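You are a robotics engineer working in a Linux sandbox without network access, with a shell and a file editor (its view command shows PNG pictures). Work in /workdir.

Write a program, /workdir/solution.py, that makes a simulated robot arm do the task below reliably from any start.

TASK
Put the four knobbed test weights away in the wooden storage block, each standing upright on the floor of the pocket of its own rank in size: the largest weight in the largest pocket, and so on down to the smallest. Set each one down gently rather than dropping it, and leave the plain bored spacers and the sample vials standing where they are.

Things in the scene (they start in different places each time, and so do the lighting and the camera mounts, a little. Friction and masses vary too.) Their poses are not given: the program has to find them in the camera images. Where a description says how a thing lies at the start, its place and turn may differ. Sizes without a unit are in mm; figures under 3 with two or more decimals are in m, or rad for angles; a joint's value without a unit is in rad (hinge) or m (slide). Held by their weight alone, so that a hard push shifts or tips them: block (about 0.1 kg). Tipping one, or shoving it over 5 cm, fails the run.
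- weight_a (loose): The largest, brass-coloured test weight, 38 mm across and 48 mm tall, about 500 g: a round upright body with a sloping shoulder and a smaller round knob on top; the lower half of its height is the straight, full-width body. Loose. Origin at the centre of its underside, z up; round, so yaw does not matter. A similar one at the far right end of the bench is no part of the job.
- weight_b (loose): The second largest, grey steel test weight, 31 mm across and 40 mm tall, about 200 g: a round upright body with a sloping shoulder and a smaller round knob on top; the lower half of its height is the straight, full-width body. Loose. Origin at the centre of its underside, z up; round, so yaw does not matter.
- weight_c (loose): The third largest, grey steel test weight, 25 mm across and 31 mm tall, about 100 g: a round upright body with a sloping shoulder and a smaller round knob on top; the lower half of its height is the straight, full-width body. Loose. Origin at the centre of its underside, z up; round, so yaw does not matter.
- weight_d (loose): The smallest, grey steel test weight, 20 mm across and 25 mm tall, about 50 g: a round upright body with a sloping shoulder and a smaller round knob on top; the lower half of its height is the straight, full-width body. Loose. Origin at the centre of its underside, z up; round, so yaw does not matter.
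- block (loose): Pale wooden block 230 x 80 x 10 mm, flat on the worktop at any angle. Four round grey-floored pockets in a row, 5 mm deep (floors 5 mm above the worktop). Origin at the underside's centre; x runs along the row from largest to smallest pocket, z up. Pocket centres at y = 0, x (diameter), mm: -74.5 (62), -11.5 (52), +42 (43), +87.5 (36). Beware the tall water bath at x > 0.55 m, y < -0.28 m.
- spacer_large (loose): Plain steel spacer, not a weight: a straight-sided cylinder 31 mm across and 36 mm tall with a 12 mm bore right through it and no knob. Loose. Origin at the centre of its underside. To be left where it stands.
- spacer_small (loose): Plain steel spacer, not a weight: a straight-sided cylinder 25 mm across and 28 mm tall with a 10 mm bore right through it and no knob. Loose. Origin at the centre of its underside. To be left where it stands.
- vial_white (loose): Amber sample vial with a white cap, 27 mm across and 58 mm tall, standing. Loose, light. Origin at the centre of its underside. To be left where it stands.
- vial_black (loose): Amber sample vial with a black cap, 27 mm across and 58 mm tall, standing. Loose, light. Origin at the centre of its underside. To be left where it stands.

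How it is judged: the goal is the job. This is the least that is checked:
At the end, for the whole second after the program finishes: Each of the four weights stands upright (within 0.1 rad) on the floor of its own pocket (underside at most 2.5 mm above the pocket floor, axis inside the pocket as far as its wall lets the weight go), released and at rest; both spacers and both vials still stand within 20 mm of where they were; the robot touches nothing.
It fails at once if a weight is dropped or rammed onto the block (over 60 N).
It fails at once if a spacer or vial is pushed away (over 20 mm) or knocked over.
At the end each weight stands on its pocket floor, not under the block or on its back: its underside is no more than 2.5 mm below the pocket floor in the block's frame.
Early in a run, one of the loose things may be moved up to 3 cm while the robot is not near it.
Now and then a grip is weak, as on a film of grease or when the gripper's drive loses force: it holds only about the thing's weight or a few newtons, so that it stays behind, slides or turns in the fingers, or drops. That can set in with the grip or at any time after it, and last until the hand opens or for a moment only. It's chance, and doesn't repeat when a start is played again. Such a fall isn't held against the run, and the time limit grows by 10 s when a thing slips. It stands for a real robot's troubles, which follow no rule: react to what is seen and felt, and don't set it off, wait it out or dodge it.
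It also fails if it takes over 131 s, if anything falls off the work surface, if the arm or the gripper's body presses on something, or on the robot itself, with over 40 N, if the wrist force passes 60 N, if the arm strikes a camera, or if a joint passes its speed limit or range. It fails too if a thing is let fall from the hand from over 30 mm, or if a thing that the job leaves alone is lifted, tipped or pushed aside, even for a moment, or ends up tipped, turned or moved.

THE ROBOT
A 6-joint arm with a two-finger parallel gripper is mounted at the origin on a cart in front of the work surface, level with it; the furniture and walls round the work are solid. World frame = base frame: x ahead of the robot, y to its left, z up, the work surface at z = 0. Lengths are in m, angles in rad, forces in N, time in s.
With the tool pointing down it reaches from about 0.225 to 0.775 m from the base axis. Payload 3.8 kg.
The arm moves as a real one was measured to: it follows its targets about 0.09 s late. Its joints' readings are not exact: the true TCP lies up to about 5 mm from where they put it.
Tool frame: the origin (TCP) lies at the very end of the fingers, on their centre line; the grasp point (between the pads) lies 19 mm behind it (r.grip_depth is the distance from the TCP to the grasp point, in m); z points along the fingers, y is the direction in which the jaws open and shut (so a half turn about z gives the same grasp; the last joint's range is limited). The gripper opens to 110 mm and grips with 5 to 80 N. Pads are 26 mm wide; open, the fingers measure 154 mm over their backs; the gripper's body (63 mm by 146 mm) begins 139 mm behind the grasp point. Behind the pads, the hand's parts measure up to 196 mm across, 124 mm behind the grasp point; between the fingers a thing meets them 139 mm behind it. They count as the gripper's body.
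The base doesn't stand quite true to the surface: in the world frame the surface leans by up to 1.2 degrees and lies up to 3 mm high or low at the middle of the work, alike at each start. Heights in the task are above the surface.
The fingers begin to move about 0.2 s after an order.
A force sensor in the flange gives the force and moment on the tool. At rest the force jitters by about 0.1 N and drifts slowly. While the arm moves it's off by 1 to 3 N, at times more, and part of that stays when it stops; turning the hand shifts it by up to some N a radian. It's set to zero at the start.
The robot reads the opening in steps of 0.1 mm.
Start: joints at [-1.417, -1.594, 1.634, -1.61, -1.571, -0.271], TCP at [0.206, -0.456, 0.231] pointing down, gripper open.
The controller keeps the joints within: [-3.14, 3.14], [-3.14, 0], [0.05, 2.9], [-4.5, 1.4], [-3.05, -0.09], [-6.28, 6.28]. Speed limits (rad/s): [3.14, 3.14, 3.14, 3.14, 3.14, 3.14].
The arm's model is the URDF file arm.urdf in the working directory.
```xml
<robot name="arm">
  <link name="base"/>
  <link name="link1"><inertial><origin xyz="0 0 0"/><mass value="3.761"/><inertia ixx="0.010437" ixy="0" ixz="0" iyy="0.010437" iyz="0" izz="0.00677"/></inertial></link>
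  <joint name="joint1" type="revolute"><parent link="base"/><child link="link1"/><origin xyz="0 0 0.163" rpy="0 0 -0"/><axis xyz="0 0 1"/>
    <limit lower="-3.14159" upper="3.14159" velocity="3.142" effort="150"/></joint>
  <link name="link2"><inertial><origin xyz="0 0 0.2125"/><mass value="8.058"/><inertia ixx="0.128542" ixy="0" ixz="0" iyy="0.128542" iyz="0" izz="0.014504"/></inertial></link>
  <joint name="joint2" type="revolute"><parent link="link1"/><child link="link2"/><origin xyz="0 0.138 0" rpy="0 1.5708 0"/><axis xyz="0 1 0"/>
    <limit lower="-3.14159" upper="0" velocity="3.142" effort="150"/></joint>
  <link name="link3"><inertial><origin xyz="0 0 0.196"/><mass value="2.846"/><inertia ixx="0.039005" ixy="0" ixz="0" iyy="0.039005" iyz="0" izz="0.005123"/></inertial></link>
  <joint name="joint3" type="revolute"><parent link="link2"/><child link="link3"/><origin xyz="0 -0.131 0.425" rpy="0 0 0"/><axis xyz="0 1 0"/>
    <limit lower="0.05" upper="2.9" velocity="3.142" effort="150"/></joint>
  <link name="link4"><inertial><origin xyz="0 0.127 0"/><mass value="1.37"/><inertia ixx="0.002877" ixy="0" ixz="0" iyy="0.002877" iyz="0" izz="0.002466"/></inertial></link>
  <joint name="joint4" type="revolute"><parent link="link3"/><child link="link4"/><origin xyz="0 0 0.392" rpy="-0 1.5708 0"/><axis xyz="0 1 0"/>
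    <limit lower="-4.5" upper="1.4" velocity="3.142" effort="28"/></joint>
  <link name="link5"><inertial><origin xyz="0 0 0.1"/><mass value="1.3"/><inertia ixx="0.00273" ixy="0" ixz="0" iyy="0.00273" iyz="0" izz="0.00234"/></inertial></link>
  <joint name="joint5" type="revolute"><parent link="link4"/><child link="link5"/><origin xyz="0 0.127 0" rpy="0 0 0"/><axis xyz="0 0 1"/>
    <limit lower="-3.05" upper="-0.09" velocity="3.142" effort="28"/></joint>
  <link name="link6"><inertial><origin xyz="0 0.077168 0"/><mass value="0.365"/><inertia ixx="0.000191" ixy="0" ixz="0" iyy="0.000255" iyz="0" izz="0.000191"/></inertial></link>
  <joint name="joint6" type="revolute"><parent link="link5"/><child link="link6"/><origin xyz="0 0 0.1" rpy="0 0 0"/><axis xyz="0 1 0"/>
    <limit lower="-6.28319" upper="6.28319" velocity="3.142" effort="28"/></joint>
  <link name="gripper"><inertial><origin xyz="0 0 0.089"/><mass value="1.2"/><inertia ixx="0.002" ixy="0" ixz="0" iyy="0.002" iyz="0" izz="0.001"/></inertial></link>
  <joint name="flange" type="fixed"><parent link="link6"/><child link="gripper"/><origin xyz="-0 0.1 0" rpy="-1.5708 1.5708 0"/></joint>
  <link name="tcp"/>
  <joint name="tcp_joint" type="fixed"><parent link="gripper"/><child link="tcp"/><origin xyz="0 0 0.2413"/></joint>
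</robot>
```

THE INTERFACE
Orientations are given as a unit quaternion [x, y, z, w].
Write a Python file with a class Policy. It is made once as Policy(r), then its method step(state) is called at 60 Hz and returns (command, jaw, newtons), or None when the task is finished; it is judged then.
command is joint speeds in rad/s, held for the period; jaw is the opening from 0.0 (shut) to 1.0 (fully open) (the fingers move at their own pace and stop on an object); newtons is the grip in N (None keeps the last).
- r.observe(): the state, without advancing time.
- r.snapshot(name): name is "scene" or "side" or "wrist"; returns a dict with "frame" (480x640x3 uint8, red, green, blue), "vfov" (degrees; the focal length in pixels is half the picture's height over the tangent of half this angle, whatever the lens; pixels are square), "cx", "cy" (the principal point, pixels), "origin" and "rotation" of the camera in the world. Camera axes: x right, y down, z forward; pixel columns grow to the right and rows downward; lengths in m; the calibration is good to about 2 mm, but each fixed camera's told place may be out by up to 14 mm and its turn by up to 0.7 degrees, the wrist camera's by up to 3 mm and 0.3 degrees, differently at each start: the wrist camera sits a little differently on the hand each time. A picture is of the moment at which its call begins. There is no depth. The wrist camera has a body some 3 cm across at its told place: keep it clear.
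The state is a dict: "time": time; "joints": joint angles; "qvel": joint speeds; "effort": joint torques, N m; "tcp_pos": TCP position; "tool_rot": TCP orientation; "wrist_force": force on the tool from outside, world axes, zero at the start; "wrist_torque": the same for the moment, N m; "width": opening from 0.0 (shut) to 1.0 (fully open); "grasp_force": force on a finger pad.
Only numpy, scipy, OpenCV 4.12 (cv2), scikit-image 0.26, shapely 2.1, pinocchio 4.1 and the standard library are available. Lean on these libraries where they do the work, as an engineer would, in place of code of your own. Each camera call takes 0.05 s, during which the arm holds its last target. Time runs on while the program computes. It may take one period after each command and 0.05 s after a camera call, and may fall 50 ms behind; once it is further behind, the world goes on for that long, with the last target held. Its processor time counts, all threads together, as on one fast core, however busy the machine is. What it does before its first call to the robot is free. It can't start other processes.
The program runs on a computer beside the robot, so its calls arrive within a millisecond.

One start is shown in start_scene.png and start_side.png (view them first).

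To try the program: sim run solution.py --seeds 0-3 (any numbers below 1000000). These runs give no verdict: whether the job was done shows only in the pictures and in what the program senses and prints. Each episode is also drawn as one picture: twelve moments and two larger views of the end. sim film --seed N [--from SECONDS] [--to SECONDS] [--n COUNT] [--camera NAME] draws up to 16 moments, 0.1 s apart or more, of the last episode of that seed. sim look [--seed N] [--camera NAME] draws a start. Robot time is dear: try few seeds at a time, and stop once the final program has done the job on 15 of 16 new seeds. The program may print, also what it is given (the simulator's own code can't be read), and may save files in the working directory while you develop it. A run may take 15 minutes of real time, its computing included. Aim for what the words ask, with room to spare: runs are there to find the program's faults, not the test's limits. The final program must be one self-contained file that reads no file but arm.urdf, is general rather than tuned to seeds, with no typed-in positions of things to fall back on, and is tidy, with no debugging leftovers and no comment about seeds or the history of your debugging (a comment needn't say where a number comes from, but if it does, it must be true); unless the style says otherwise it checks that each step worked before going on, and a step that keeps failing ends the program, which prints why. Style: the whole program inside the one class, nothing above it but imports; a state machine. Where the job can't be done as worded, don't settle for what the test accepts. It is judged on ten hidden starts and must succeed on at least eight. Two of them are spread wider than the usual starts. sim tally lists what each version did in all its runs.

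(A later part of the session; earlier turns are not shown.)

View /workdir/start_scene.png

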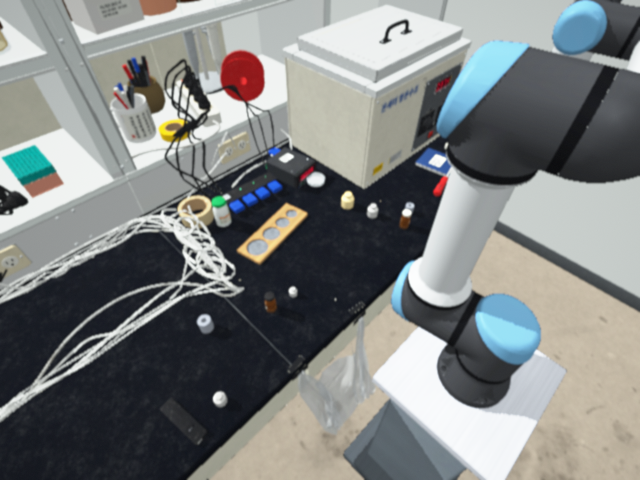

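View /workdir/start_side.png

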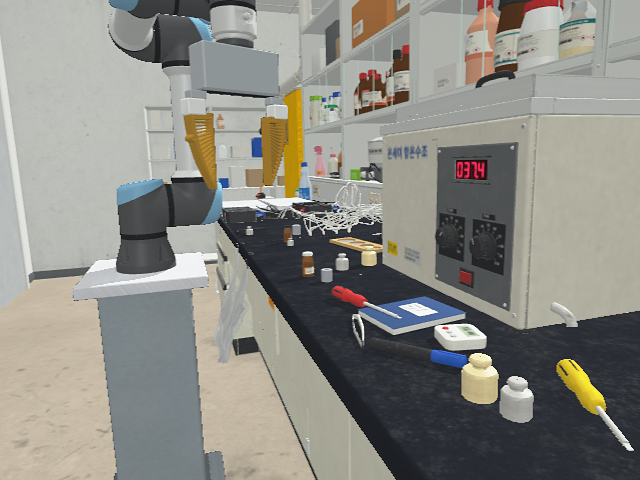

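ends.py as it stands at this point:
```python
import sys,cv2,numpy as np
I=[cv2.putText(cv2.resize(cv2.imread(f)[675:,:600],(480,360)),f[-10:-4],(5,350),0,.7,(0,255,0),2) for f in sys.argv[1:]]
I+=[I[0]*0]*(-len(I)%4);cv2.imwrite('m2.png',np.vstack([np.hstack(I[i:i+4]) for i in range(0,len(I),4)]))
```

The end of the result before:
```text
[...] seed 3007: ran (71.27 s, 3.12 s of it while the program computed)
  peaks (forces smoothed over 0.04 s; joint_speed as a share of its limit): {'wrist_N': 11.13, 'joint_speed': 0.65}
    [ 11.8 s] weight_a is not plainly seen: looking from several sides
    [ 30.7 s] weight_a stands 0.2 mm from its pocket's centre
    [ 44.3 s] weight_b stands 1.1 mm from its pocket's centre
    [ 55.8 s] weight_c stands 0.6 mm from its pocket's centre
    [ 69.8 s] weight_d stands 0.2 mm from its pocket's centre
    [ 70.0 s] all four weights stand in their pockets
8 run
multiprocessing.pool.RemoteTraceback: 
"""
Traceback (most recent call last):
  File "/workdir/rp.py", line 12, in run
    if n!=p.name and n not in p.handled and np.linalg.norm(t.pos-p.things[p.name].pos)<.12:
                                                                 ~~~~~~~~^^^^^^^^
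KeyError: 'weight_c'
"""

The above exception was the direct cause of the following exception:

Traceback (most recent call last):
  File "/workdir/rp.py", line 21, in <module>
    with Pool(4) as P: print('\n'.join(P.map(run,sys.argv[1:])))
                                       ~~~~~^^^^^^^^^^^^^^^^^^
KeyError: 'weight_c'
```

```bash
cd /workdir; sim film --seed 3005 --from 49 --to 79 --n 16 --camera scene > f.txt;  cp $(grep -o '/workdir.*png' f.txt) m3.png; sim run solution.py --seeds 3008-3015 > f3.txt; grep -v "printed\|drawn" f3.txt; python3 ends.py $(cat f2.txt f3.txt | grep -o '/workdir.*png')
```

View /workdir/m3.png

View /workdir/m2.png

```text
seed 3008: ran (67.05 s, 2.65 s of it while the program computed)
  peaks (forces smoothed over 0.04 s; joint_speed as a share of its limit): {'wrist_N': 9.64, 'joint_speed': 0.64}
    [ 24.2 s] weight_a stands 0.5 mm from its pocket's centre
    [ 36.8 s] weight_b stands 1.4 mm from its pocket's centre
    [ 48.8 s] weight_c stands 0.2 mm from its pocket's centre
    [ 64.0 s] weight_d has shifted in the fingers
    [ 65.6 s] weight_d stands 0.4 mm from its pocket's centre
    [ 65.8 s] all four weights stand in their pockets
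seed 3009: ran (68.66 s, 3.01 s of it while the program computed)
  peaks (forces smoothed over 0.04 s; joint_speed as a share of its limit): {'wrist_N': 10.78, 'joint_speed': 0.63}
    [ 23.2 s] weight_a stands 0.5 mm from its pocket's centre
    [ 28.0 s] weight_b slipped from the fingers
    [ 40.9 s] weight_b stands 0.4 mm from its pocket's centre
    [ 54.0 s] weight_c stands 0.4 mm from its pocket's centre
    [ 67.2 s] weight_d stands 1.0 mm from its pocket's centre
    [ 67.4 s] all four weights stand in their pockets
seed 3010: ran (66.78 s, 3.06 s of it while the program computed)
  peaks (forces smoothed over 0.04 s; joint_speed as a share of its limit): {'wrist_N': 21.33, 'joint_speed': 0.63}
    [ 15.1 s] weight_a slipped from the fingers
    [ 28.0 s] weight_a stands 0.1 mm from its pocket's centre
    [ 41.0 s] weight_b stands 0.2 mm from its pocket's centre
    [ 52.0 s] weight_c has shifted in the fingers
    [ 53.6 s] weight_c stands 1.3 mm from its pocket's centre
    [ 65.3 s] weight_d stands 1.0 mm from its pocket's centre
    [ 65.5 s] all four weights stand in their pockets
seed 3011: ran (65.67 s, 2.98 s of it while the program computed)
  peaks (forces smoothed over 0.04 s; joint_speed as a share of its limit): {'wrist_N': 9.34, 'joint_speed': 0.64}
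    [ 24.9 s] weight_a stands 0.5 mm from its pocket's centre
    [ 39.7 s] weight_b stands 1.3 mm from its pocket's centre
    [ 51.2 s] weight_c stands 0.4 mm from its pocket's centre
    [ 64.2 s] weight_d stands 1.1 mm from its pocket's centre
    [ 64.4 s] all four weights stand in their pockets
seed 3012: ran (63.69 s, 2.21 s of it while the program computed)
  peaks (forces smoothed over 0.04 s; joint_speed as a share of its limit): {'wrist_N': 10.37, 'joint_speed': 0.7}
    [ 24.8 s] weight_a stands 1.7 mm from its pocket's centre
    [ 37.0 s] weight_b stands 1.2 mm from its pocket's centre
    [ 49.1 s] weight_c stands 1.5 mm from its pocket's centre
    [ 62.2 s] weight_d stands 3.6 mm from its pocket's centre
    [ 62.4 s] all four weights stand in their pockets
seed 3013: ran (63.05 s, 2.15 s of it while the program computed)
  peaks (forces smoothed over 0.04 s; joint_speed as a share of its limit): {'wrist_N': 10.46, 'joint_speed': 0.62}
    [ 25.5 s] weight_a stands 0.3 mm from its pocket's centre
    [ 38.5 s] weight_b stands 0.5 mm from its pocket's centre
    [ 49.5 s] weight_c stands 0.7 mm from its pocket's centre
    [ 61.6 s] weight_d stands 0.3 mm from its pocket's centre
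    [ 61.8 s] all four weights stand in their pockets
seed 3014: ran (62.02 s, 2.53 s of it while the program computed)
  peaks (forces smoothed over 0.04 s; joint_speed as a share of its limit): {'wrist_N': 11.38, 'joint_speed': 0.63}
    [ 24.9 s] weight_a stands 1.5 mm from its pocket's centre
    [ 37.2 s] weight_b stands 1.3 mm from its pocket's centre
    [ 48.8 s] weight_c stands 1.2 mm from its pocket's centre
    [ 60.5 s] weight_d stands 1.1 mm from its pocket's centre
    [ 60.7 s] all four weights stand in their pockets
seed 3015: ran (73.43 s, 2.52 s of it while the program computed)
  peaks (forces smoothed over 0.04 s; joint_speed as a share of its limit): {'wrist_N': 10.84, 'joint_speed': 0.64}
    [ 24.9 s] weight_a stands 1.1 mm from its pocket's centre
    [ 37.3 s] weight_b stands 0.8 mm from its pocket's centre
    [ 38.7 s] weight_c is not plainly seen: looking from several sides
    [ 54.8 s] weight_c stands 0.5 mm from its pocket's centre
    [ 70.4 s] weight_d has shifted in the fingers
    [ 72.0 s] weight_d stands 0.2 mm from its pocket's centre
    [ 72.1 s] all four weights stand in their pockets
8 run
```

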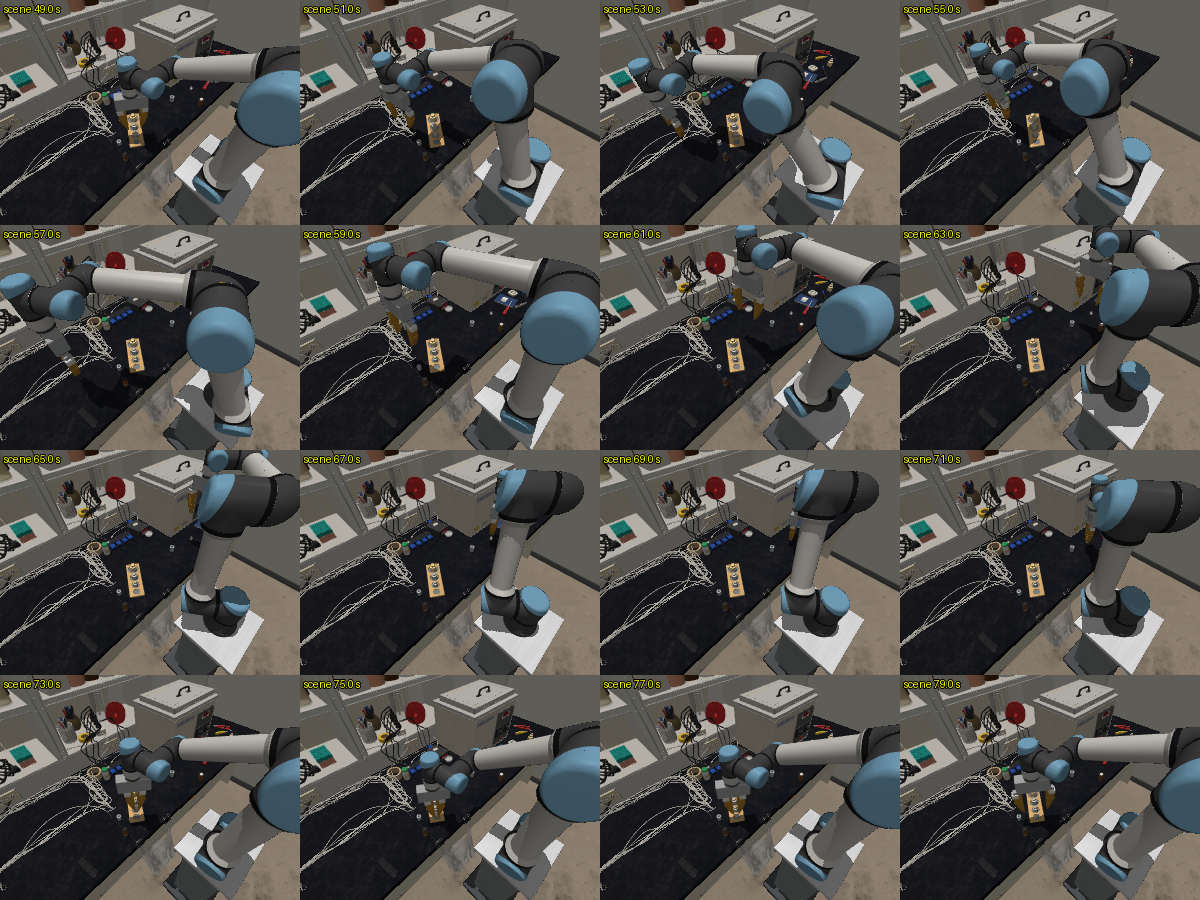

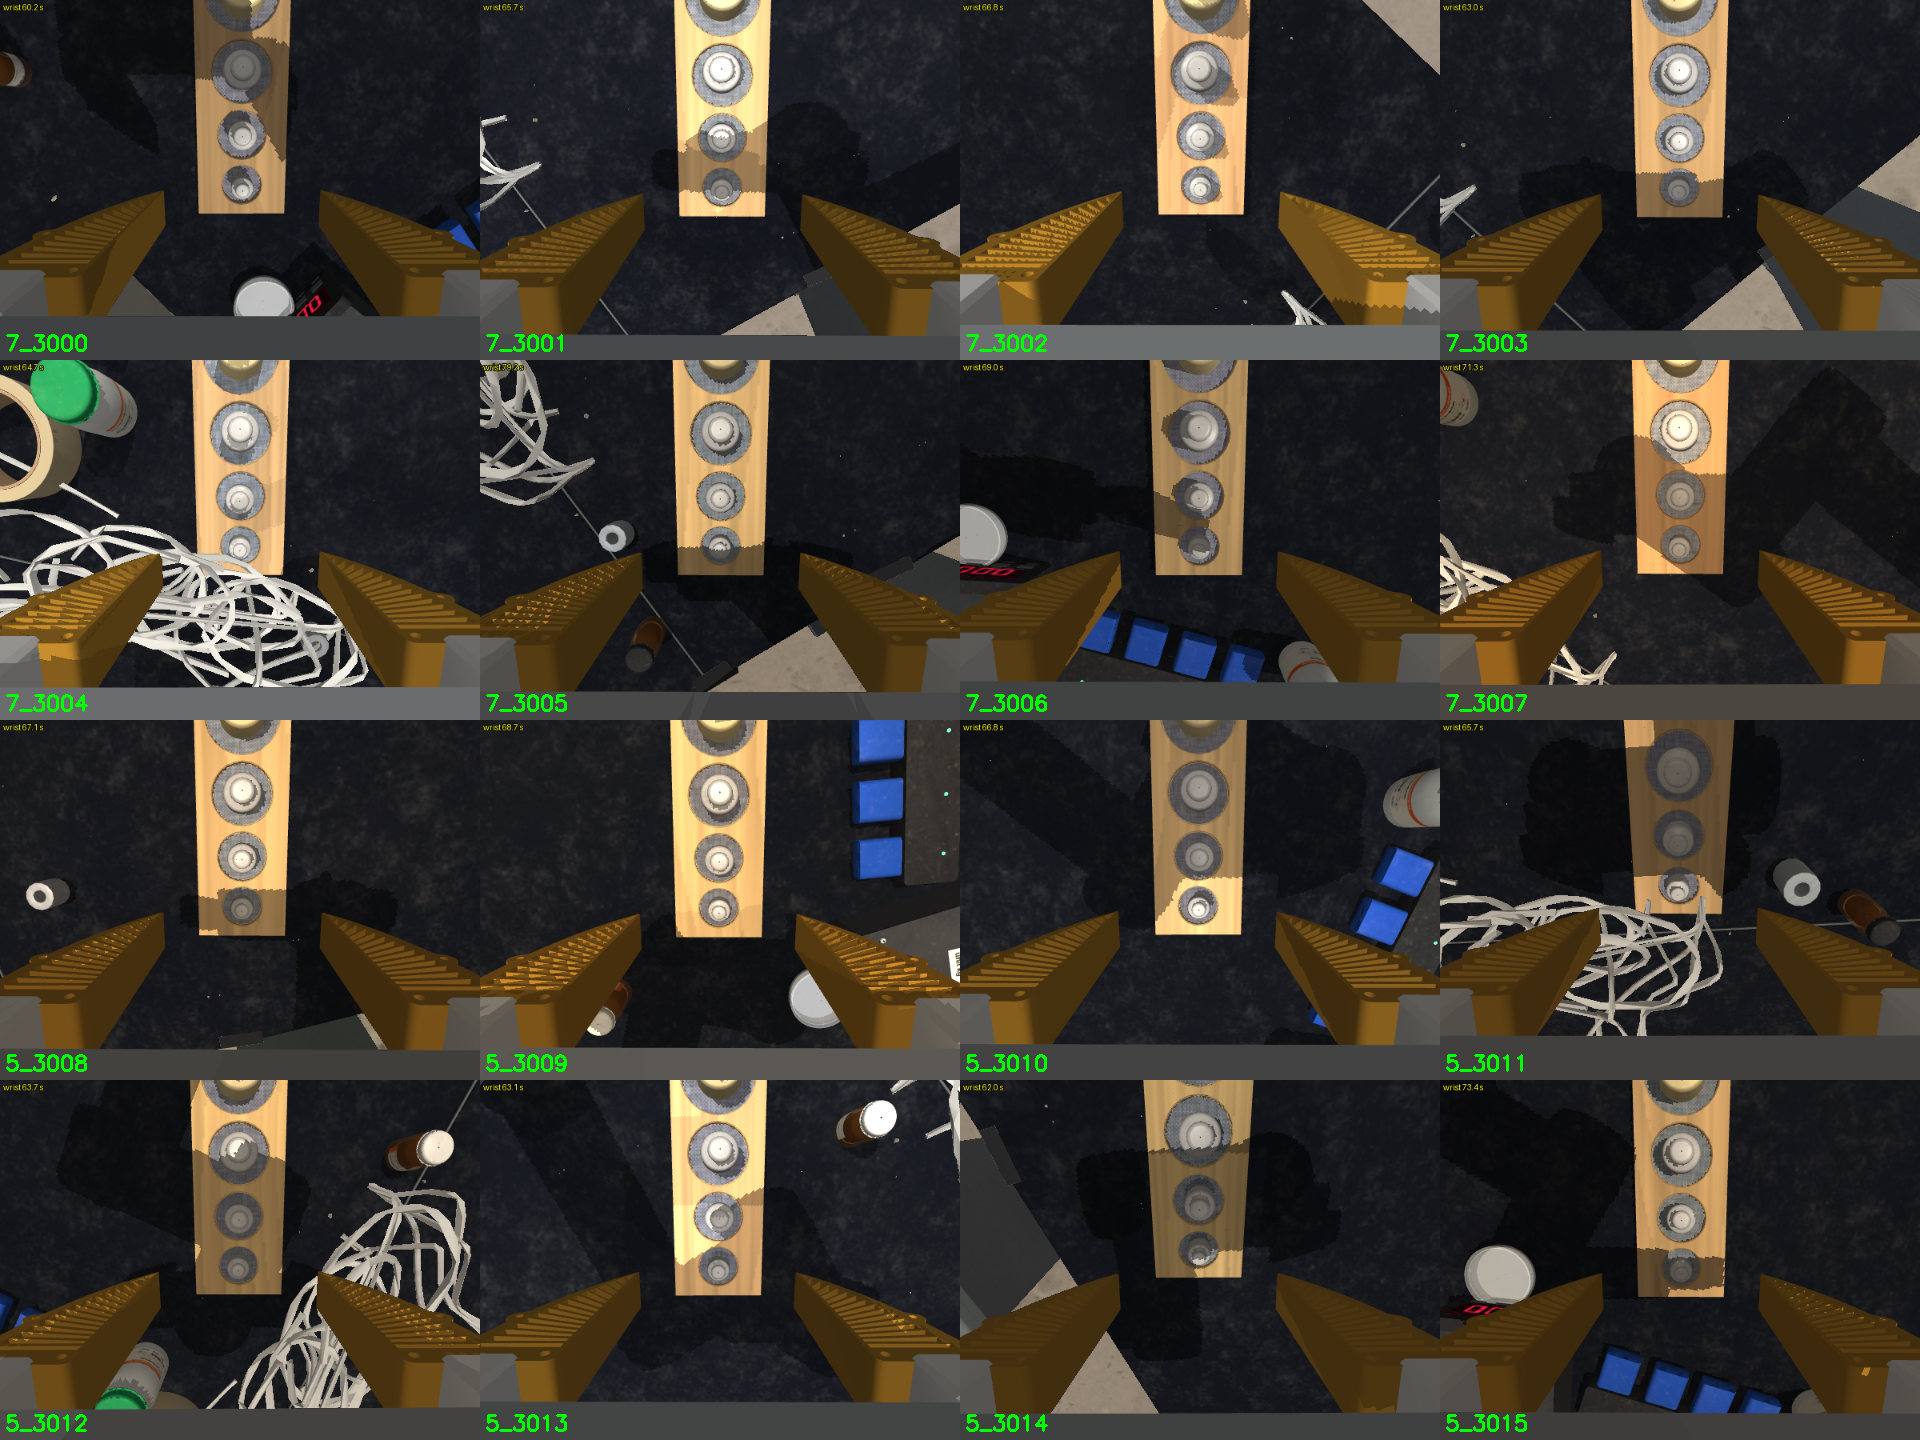

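```bash
cd /workdir; python3 - <<'E'
import re,cv2,numpy as np
F=re.findall(r'/workdir\S+png',open('f2.txt').read()+open('f3.txt').read());T=[]
for f in F:
    I=cv2.imread(f);a=I[70:195,70:215];b=I[520:645,970:1115]
    t=cv2.resize(np.hstack([a,b]),None,fx=2.2,fy=2.2,interpolation=2);t=(255*(t/255)**.7).astype('u1');T.append(cv2.putText(t,f[-8:-4],(5,268),0,.7,(0,255,0),2))
T+=[T[0]*0]*2;cv2.imwrite('m.png',np.vstack([np.hstack(T[i:i+3]) for i in range(0,18,3)]))
E
md5sum solution.py; sim tally; grep -n -i "seed\|debug\|pickle\|open(" solution.py; grep -n "^[^ ]" solution.py
```

View /workdir/m.png

```text
e97b86f950aa7f78e84b484a2281438b  solution.py
versions 1-2: 4 runs
version 3, p2.py: 1 runs, on seeds 0; peak wrist force 15 N, highest fall 0 mm, largest shift of a thing to be left alone 0 mm
version 4, p3.py: 7 runs, on seeds 32,41,49,66,89,92-93; peak wrist force 4 N, highest fall 0 mm, largest shift of a thing to be left alone 0 mm
version 5, dev.py: 10 runs, on seeds 0-1,18,20,25,41,49,52,58,63; peak wrist force 19 N, highest fall 0 mm, largest shift of a thing to be left alone 0 mm
version 6, t1.py: 1 runs, on seeds 3; peak wrist force 12 N, highest fall 3 mm, largest shift of a thing to be left alone 0 mm
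version 7, t2.py: 2 runs, on seeds 4-5; peak wrist force 8 N, highest fall 45 mm, largest shift of a thing to be left alone 0 mm
version 8, t2.py: 2 runs, on seeds 4-5; peak wrist force 14 N, highest fall 47 mm, largest shift of a thing to be left alone 0 mm
version 9, t2.py: 3 runs, on seeds 4-6; peak wrist force 11 N, highest fall 42 mm, largest shift of a thing to be left alone 0 mm
version 10, t3.py: 1 runs, on seeds 7; peak wrist force 11 N, highest fall 0 mm, largest shift of a thing to be left alone 0 mm
version 11, dev.py: 8 runs, on seeds 100-107; peak wrist force 19 N, highest fall 0 mm, largest shift of a thing to be left alone 0 mm
version 12, solution.py: 8 runs, on seeds 2000-2007; peak wrist force 19 N, highest fall 0 mm, largest shift of a thing to be left alone 0 mm
version 13, dev.py: 2 runs, on seeds 2003,2005; peak wrist force 11 N, highest fall 0 mm, largest shift of a thing to be left alone 0 mm
version 14, solution.py as it stands: 16 runs, on seeds 3000-3015; peak wrist force 21 N, highest fall 0 mm, largest shift of a thing to be left alone 0 mm
1:from collections import Counter
2:from itertools import product
3:from types import SimpleNamespace
5:import cv2
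6:import numpy as np
7:import pinocchio as pin
8:import shapely
9:from scipy.optimize import minimize
10:from scipy.spatial.transform import Rotation
11:from skimage.feature import peak_local_max
14:class Policy:
```

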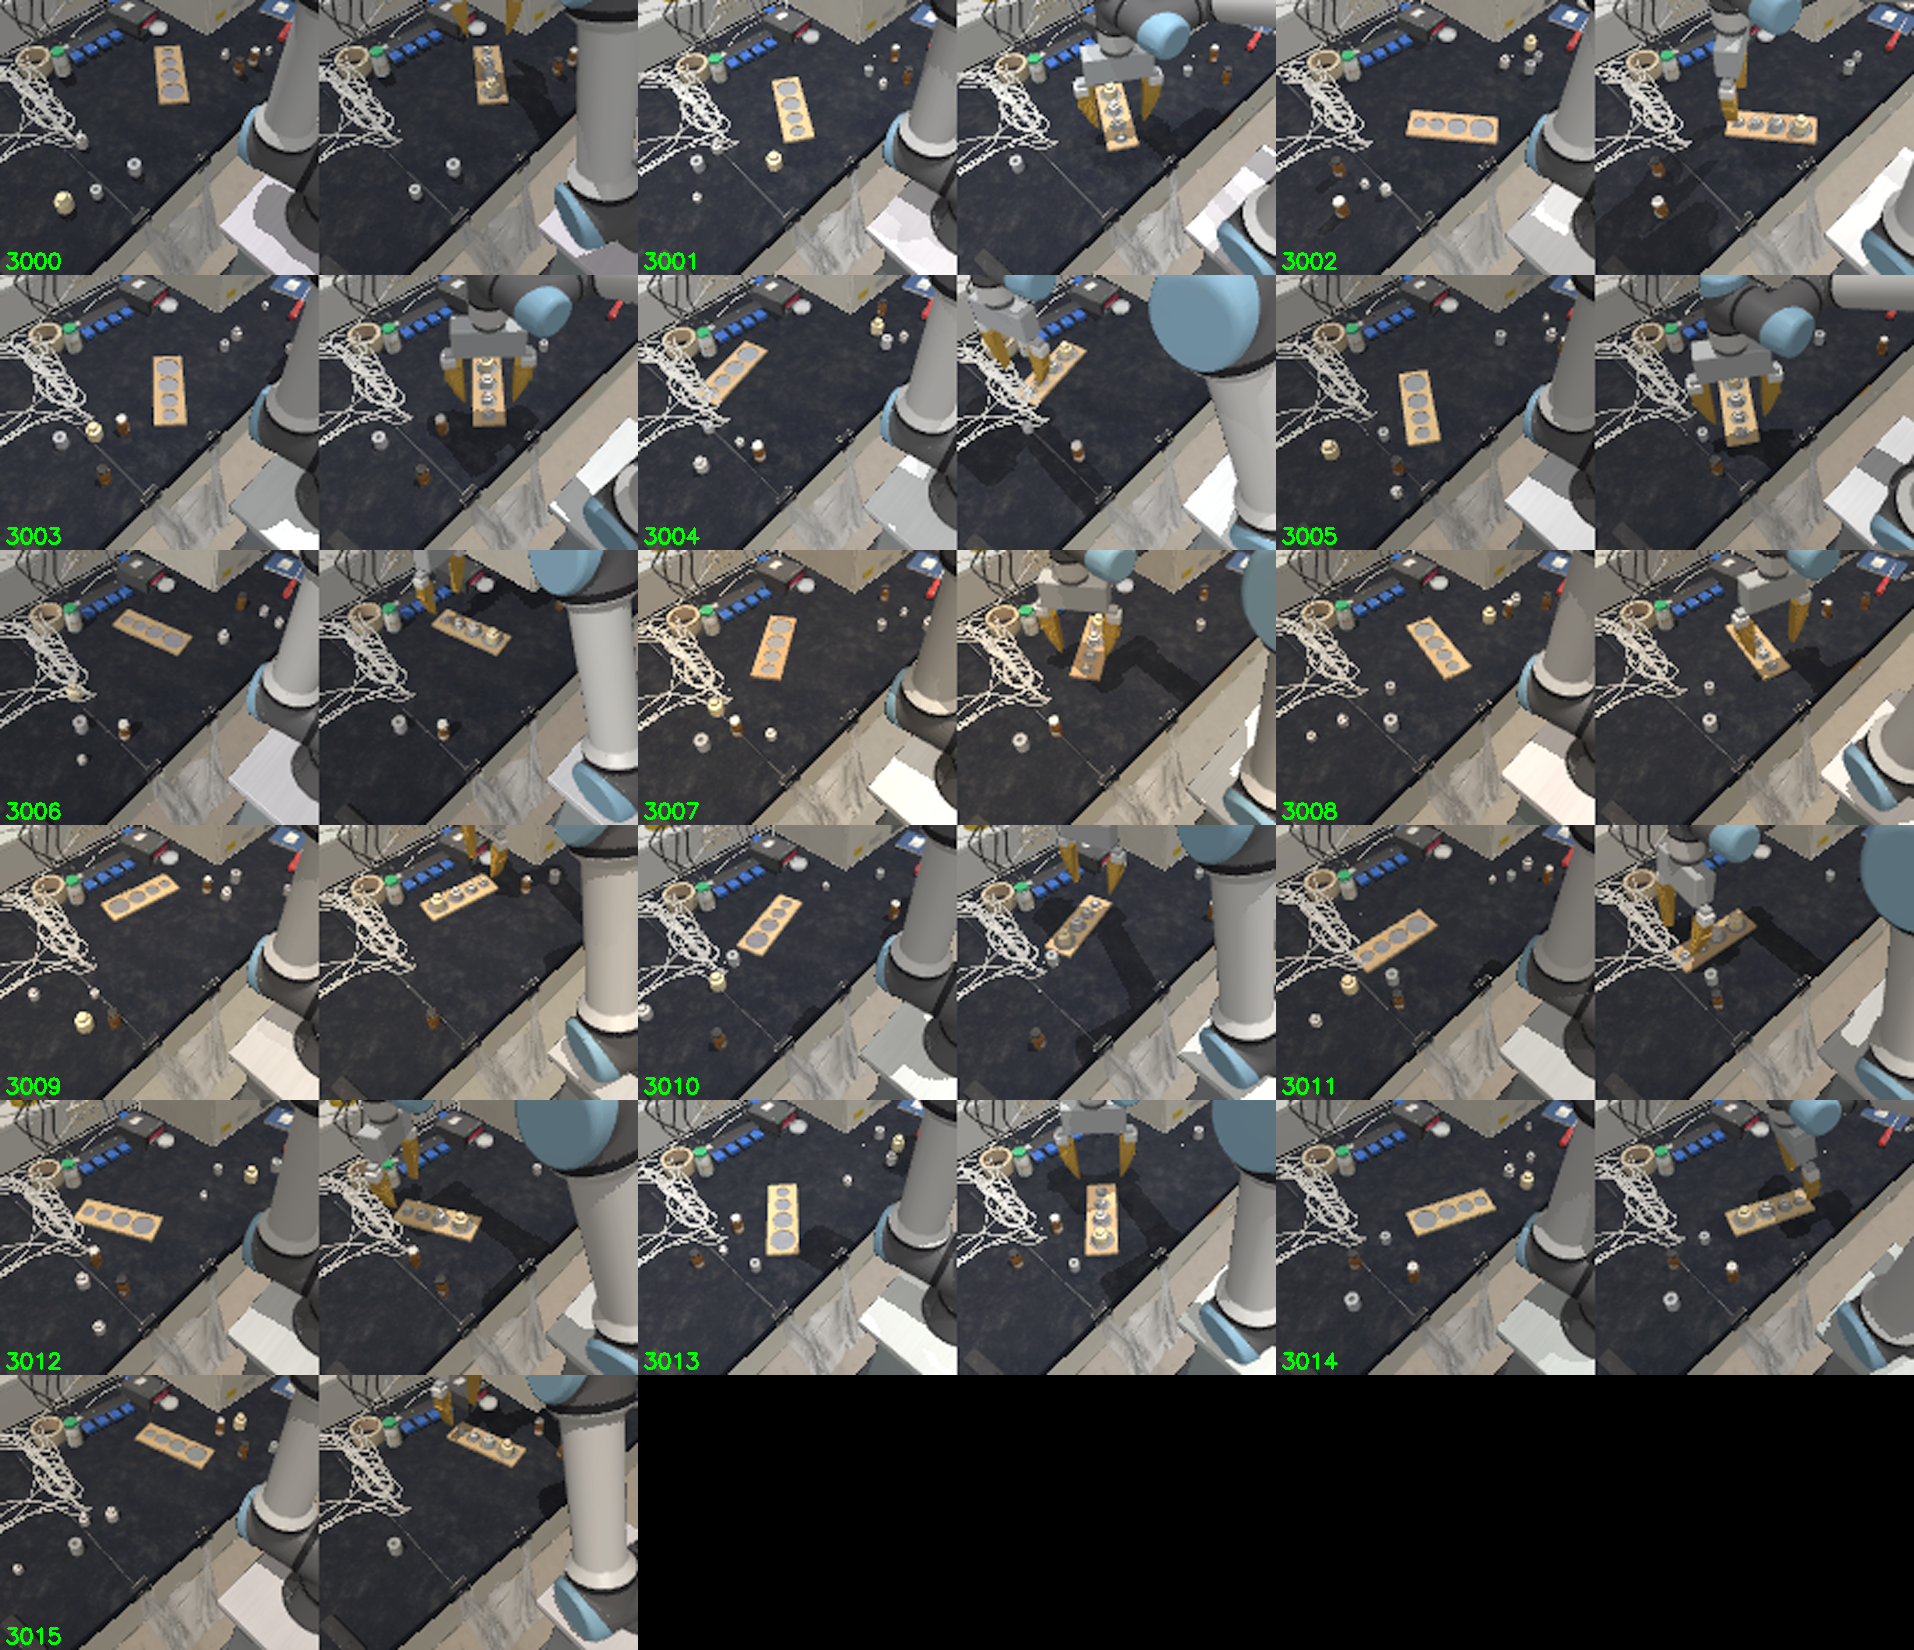

